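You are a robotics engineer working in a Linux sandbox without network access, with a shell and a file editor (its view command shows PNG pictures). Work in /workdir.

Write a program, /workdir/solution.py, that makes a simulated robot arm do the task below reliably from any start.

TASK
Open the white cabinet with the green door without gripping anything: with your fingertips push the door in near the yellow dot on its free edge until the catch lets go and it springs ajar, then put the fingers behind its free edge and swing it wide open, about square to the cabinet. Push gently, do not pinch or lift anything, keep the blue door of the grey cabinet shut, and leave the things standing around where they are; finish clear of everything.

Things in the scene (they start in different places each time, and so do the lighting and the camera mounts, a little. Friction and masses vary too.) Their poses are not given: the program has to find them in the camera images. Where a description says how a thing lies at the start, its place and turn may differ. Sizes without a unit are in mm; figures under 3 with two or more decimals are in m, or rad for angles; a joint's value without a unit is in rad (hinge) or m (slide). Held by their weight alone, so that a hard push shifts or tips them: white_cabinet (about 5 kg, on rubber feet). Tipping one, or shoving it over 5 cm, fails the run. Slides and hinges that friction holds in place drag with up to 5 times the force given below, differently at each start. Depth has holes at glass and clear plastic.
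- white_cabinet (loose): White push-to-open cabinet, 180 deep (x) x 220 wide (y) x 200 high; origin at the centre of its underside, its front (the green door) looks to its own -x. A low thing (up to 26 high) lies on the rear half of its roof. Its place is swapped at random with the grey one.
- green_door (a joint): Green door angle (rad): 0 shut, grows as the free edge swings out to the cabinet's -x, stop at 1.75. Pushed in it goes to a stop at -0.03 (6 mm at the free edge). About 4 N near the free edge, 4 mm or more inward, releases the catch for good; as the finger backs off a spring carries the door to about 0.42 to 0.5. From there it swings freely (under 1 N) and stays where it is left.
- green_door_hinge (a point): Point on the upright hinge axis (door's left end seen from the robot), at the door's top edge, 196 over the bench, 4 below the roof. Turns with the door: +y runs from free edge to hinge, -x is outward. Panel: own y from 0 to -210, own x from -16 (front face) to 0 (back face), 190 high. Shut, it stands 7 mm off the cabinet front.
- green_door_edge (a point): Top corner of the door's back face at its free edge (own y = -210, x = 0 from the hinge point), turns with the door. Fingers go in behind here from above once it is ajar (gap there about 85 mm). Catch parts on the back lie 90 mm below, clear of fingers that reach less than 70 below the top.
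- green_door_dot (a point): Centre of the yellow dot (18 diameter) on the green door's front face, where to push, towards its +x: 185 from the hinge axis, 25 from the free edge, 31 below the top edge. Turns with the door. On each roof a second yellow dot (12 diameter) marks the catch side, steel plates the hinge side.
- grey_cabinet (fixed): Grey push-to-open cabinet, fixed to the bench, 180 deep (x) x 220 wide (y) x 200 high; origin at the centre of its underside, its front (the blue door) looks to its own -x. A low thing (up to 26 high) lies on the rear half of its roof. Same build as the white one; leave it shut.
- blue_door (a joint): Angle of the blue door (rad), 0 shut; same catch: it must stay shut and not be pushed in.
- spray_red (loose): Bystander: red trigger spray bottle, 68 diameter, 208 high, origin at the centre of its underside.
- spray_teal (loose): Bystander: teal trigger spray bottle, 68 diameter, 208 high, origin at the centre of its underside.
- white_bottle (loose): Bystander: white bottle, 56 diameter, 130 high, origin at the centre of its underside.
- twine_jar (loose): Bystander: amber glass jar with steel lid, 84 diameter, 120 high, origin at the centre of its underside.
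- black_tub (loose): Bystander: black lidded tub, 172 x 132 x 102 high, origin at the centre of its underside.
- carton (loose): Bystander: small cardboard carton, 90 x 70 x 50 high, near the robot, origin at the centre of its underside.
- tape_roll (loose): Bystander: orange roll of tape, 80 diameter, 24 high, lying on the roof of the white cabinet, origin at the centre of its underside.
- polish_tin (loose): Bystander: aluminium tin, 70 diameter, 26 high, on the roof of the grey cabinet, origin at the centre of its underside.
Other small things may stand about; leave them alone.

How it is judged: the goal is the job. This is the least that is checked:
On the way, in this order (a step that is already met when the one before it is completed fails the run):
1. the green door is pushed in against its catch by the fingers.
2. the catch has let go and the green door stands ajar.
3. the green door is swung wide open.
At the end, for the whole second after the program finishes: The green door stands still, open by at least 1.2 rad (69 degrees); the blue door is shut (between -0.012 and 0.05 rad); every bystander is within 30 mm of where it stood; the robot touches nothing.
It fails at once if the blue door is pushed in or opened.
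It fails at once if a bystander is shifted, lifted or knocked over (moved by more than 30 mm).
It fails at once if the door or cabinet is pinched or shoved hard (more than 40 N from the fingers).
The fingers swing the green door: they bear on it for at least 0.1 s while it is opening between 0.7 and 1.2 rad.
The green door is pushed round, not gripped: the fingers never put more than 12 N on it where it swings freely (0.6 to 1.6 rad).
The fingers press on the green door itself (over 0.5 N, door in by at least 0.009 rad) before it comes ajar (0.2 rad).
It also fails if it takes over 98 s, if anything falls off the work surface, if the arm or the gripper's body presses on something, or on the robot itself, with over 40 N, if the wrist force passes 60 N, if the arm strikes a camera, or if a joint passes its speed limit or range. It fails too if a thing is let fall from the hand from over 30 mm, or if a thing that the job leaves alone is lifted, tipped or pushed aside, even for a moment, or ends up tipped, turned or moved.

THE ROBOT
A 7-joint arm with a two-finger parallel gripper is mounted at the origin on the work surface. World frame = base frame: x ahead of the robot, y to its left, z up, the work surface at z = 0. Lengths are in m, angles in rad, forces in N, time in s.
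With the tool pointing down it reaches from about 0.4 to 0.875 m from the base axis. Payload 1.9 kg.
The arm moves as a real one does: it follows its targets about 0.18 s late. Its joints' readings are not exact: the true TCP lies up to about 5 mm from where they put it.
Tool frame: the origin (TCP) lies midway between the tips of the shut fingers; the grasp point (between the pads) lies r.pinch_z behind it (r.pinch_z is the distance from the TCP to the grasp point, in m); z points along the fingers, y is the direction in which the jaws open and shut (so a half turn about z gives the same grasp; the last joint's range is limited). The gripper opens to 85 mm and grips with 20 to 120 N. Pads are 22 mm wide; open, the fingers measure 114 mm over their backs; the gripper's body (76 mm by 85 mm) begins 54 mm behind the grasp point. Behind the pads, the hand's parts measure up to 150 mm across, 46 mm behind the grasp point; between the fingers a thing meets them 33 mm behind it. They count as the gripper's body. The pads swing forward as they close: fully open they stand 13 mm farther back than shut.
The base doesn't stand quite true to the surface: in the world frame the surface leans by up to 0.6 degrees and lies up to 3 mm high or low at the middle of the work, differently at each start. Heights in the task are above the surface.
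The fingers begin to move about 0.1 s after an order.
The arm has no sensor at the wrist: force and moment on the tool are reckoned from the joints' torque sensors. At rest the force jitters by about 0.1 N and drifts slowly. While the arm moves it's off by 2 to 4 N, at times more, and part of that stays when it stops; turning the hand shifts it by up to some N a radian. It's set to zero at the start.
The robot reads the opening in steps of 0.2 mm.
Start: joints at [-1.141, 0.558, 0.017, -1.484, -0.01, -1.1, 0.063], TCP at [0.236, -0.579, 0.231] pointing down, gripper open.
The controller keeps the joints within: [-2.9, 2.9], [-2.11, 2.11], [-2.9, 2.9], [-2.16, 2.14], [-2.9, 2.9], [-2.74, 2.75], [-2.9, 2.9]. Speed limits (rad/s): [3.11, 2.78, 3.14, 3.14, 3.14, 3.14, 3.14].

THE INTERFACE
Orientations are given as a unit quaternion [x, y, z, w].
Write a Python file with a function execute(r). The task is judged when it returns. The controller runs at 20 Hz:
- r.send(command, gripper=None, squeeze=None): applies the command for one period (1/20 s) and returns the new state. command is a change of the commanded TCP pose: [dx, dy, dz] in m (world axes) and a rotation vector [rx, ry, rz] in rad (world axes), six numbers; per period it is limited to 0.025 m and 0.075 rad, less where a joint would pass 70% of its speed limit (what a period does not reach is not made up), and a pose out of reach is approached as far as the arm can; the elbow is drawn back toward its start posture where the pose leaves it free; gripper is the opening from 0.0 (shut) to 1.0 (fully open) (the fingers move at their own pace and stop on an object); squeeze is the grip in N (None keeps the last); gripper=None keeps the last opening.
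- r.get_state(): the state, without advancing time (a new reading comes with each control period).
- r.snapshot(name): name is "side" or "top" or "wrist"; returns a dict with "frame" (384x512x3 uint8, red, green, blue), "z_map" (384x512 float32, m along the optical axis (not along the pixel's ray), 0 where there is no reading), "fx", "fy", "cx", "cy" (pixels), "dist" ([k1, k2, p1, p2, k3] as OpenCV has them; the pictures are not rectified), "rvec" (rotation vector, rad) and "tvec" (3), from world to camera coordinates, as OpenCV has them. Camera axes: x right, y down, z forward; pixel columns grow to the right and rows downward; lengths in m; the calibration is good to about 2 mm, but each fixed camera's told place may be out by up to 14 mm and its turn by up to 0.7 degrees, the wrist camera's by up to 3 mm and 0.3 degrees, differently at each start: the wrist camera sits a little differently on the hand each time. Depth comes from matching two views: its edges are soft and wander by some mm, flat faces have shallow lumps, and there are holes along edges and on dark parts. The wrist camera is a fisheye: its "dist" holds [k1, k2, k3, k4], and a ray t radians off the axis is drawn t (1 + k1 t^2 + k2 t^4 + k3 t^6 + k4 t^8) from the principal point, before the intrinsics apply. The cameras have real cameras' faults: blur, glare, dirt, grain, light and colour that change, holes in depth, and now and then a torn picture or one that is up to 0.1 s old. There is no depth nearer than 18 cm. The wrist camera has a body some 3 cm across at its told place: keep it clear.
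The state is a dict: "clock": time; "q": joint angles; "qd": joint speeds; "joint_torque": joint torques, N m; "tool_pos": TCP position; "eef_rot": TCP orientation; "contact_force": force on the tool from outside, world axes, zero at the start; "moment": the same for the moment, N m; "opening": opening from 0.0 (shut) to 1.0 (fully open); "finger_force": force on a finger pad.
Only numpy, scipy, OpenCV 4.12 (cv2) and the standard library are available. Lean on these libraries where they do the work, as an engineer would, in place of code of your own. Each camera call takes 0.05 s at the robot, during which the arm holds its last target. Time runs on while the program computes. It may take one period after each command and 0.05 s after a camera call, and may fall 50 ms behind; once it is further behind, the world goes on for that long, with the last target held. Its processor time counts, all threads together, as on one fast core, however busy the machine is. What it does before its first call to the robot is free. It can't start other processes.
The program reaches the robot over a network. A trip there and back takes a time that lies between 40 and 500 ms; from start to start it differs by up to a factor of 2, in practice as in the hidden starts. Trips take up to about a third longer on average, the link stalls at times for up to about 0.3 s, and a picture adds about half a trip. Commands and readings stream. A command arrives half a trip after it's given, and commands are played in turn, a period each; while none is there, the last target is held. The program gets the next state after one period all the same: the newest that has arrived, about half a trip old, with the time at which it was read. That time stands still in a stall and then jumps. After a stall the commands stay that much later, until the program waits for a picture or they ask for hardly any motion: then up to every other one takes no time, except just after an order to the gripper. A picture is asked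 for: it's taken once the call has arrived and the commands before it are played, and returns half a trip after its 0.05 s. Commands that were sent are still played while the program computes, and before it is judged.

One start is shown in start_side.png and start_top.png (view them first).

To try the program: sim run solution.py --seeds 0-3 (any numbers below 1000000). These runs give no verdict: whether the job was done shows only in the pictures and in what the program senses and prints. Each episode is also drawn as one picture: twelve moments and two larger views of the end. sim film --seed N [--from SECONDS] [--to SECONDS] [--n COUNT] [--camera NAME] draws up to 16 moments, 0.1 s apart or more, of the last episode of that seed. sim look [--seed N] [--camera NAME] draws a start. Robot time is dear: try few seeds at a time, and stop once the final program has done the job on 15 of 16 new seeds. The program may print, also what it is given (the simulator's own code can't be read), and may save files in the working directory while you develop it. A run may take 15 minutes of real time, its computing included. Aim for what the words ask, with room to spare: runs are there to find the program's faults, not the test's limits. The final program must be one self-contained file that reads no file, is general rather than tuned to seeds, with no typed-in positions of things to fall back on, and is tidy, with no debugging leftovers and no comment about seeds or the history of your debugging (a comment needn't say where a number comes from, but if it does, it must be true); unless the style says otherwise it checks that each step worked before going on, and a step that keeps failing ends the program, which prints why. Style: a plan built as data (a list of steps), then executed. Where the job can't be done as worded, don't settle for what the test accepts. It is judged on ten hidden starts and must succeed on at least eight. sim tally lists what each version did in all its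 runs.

View /workdir/start_side.png

View /workdir/start_top.png

```bash
cd /workdir; ls -la; sim --help; sim run --help; sim look --help; sim film --help; nproc; python3 -c "import numpy, scipy, cv2; print(numpy.__version__, scipy.__version__, cv2.__version__)"; python3 -c "import matplotlib"
```

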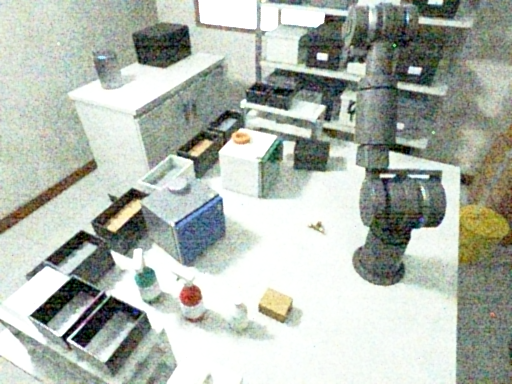

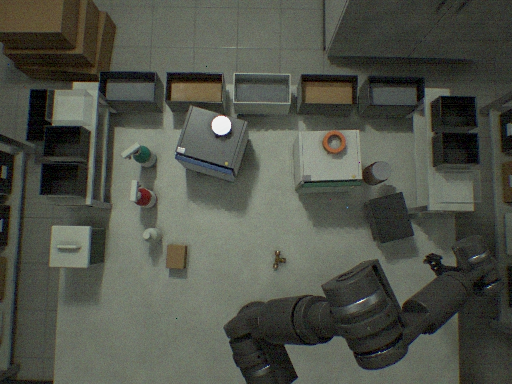

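```text
total 712
drwxr-xr-x  3 agent agent   4096 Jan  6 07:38 .
drwxr-xr-x 23 root  root    4096 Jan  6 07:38 ..
drwxr-xr-x  2 agent agent   4096 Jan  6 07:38 pics
-rw-r--r--  1 agent agent 348922 Jan  1  1970 start_side.png
-rw-r--r--  1 agent agent 363932 Jan  1  1970 start_top.png
usage: sim [-h] {run,look,film,tally} ...

positional arguments:
  {run,look,film,tally}

options:
  -h, --help            show this help message and exit
usage: sim run [-h] [--seeds SEEDS] [--film] program

positional arguments:
  program

options:
  -h, --help     show this help message and exit
  --seeds SEEDS
  --film
usage: sim look [-h] [--seed SEED] [--camera CAMERA]

options:
  -h, --help       show this help message and exit
  --seed SEED
  --camera CAMERA
usage: sim film [-h] [--seed SEED] [--from START] [--to STOP] [--n N]
                [--camera CAMERA]

options:
  -h, --help       show this help message and exit
  --seed SEED
  --from START
  --to STOP
  --n N
  --camera CAMERA
4
2.3.5 1.16.1 4.12.0
Traceback (most recent call last):
  File "<string>", line 1, in <module>
    import matplotlib
ModuleNotFoundError: No module named 'matplotlib'
```

```bash
cd /workdir; for s in 0 1 2 3 4 5; do sim look --seed $s --camera top; done; sim look --seed 0 --camera wrist;  sim look --seed 1; ls pics; sim tally
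```

```text
picture: /workdir/pics/look_1.png
picture: /workdir/pics/look_2.png
picture: /workdir/pics/look_3.png
picture: /workdir/pics/look_4.png
picture: /workdir/pics/look_5.png
picture: /workdir/pics/look_6.png
picture: /workdir/pics/look_7.png
picture: /workdir/pics/look_8.png
look_1.png
look_2.png
look_3.png
look_4.png
look_5.png
look_6.png
look_7.png
look_8.png
no runs yet
```

```bash
cd /workdir; python3 -c "
import cv2,numpy as np
im=[cv2.imread(f'pics/look_{i}.png') for i in range(1,9)]
print([i.shape for i in im])
cv2.imwrite('m.png',np.vstack([np.hstack(im[:3]),np.hstack(im[3:6])]))
"
```

View /workdir/m.png

View /workdir/pics/look_7.png

View /workdir/pics/look_8.png

```text
[(384, 512, 3), (384, 512, 3), (384, 512, 3), (384, 512, 3), (384, 512, 3), (384, 512, 3), (384, 512, 3), (384, 512, 3)]
```

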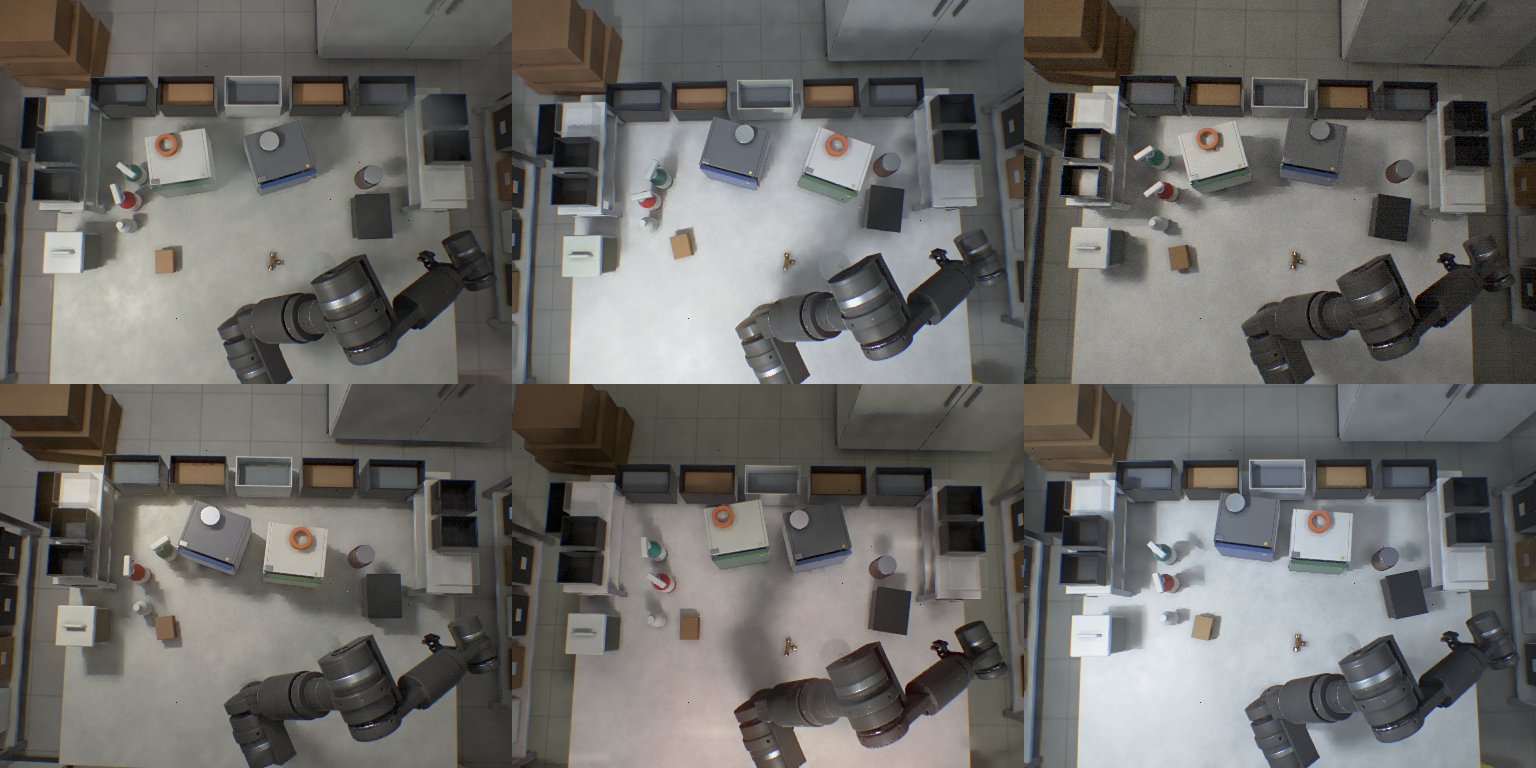

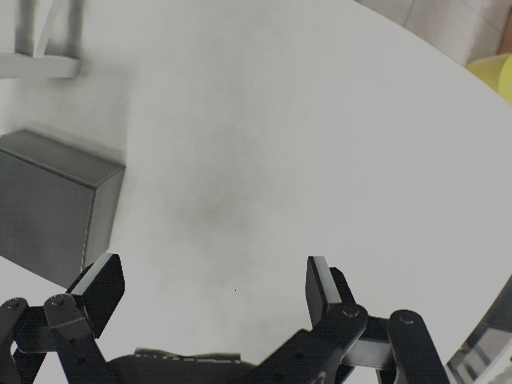

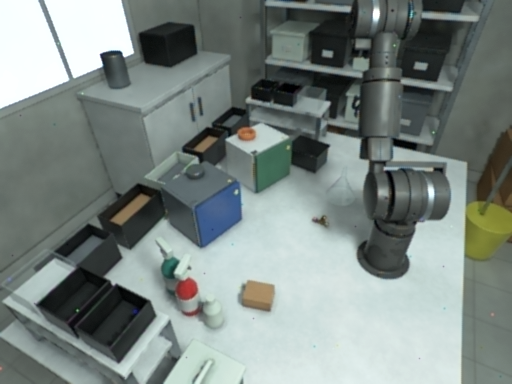

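```bash
cd /workdir; mkdir -p dev; cat > dev/probe0.py <<'E'
import pickle, numpy as np, time
def execute(r):
    s=r.get_state(); print(s, r.pinch_z, [a for a in dir(r) if not a.startswith('_')])
    d={'s':s}
    for n in ['top','side','wrist']:
        d[n]=r.snapshot(n); print(n, r.get_state()['clock'], {k:v for k,v in d[n].items() if k not in('frame','z_map')})
    d['top2']=r.snapshot('top')
    pickle.dump(d,open('/workdir/dev/p0_%d.pkl'%int(time.time()*1000),'wb'))
E
sim run dev/probe0.py --seeds 0-1; ls dev
```

```text
seed 0: ran (4.24 s)
  peaks (forces smoothed over 0.04 s; joint_speed as a share of its limit): {'wrist_N': 0.08, 'joint_speed': 0.0}
  printed:
    {'clock': 0.0, 'q': array([-1.14079846,  0.55886525,  0.0173995 , -1.48482588, -0.01020676,
           -1.09960481,  0.06260491]), 'qd': array([-0.00178491, -0.00111275, -0.00110182,  0.00050312,  0.00075726,
            0.00163661,  0.00063852]), 'joint_torque': array([-1.72491890e-01, -7.69496636e+01, -2.45042717e+00,  1.49778913e+01,
           -7.26765384e-01, -1.11374801e-02,  5.00503257e-03]), 'tool_pos': array([ 0.23570706, -0.57849269,  0.23041223]), 'eef_rot': array([ 8.29829668e-01, -5.58016188e-01, -6.61371886e-04, -4.67109935e-04]), 'contact_force': array([0., 0., 0.]), 'moment': array([-0.00288492, -0.00186607, -0.00433938]), 'finger_force': 0.0, 'opening': 0.9989461358313818} 0.0187 ['Unreachable', 'get_state', 'pinch_z', 'send', 'snapshot']
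    top 0.5083 {'fx': 370.49066666666664, 'fy': 370.3306666666667, 'cx': 255.6653333333333, 'cy': 195.94799999999998, 'dist': array([-7.390e-03, -5.318e-02, -5.800e-04,  2.000e-05,  3.621e-02]), 'rvec': array([ 2.14601507, -2.17475904,  0.11951726]), 'tvec': array([-0.0018021 ,  0.52360401,  1.45844217])}
    side 1.2417 {'fx': 338.62399999999997, 'fy': 338.62399999999997, 'cx': 255.5, 'cy': 191.5, 'dist': array([-0.05,  0.06,  0.  ,  0.  ,  0.  ]), 'rvec': array([ 0.66515381, -2.5960452 ,  1.22624965]), 'tvec': array([0.44074382, 0.25762597, 1.19064894])}
    wrist 1.9583 {'fx': 335.44000000000005, 'fy': 335.20000000000005, 'cx': 255.5, 'cy': 191.5, 'dist': array([-0.012,  0.   ,  0.   ,  0.   ]), 'rvec': array([-0.58569486,  2.99011087,  0.46639719]), 'tvec': array([-0.02064084,  0.55573247,  0.57157609])}
seed 1: ran (4.16 s)
  peaks (forces smoothed over 0.04 s; joint_speed as a share of its limit): {'wrist_N': 0.02, 'joint_speed': 0.0}
  printed:
    {'clock': 0.0, 'q': array([-1.14081054,  0.55888168,  0.01738783, -1.48482721, -0.01020867,
           -1.09959656,  0.06259877]), 'qd': array([-1.27360753e-03,  1.37392970e-05,  1.76480938e-03,  1.22354210e-03,
            8.04449549e-04,  1.18203306e-03,  1.03845120e-03]), 'joint_torque': array([ 3.66914212e-01, -5.05445414e+01, -2.28025458e+00,  1.49621195e+01,
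           -7.01148594e-01, -1.35193835e-02,  4.92503878e-03]), 'tool_pos': array([ 0.23569349, -0.57849825,  0.23040232]), 'eef_rot': array([ 8.29825494e-01, -5.58022389e-01, -6.67434153e-04, -4.66286908e-04]), 'contact_force': array([0., 0., 0.]), 'moment': array([ 0.00428215, -0.00979735,  0.00289865]), 'finger_force': 0.0, 'opening': 0.9989461358313818} 0.0187 ['Unreachable', 'get_state', 'pinch_z', 'send', 'snapshot']
    top 0.4833 {'fx': 370.49066666666664, 'fy': 370.3306666666667, 'cx': 255.6653333333333, 'cy': 195.94799999999998, 'dist': array([-7.390e-03, -5.318e-02, -5.800e-04,  2.000e-05,  3.621e-02]), 'rvec': array([ 2.13678294, -2.18069114,  0.11604819]), 'tvec': array([0.02873483, 0.50984654, 1.47321317])}
    side 1.2 {'fx': 338.62399999999997, 'fy': 338.62399999999997, 'cx': 255.5, 'cy': 191.5, 'dist': array([-0.05,  0.06,  0.  ,  0.  ,  0.  ]), 'rvec': array([ 0.60774888, -2.60542793,  1.22269534]), 'tvec': array([0.45185508, 0.24067736, 1.21324547])}
    wrist 1.8917 {'fx': 335.44000000000005, 'fy': 335.20000000000005, 'cx': 255.5, 'cy': 191.5, 'dist': array([-0.012,  0.   ,  0.   ,  0.   ]), 'rvec': array([-0.58552655,  2.98948875,  0.46842694]), 'tvec': array([-0.02066616,  0.55532994,  0.57144795])}
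2 run
p0_1799221205670.pkl
p0_1799221205961.pkl
probe0.py
```

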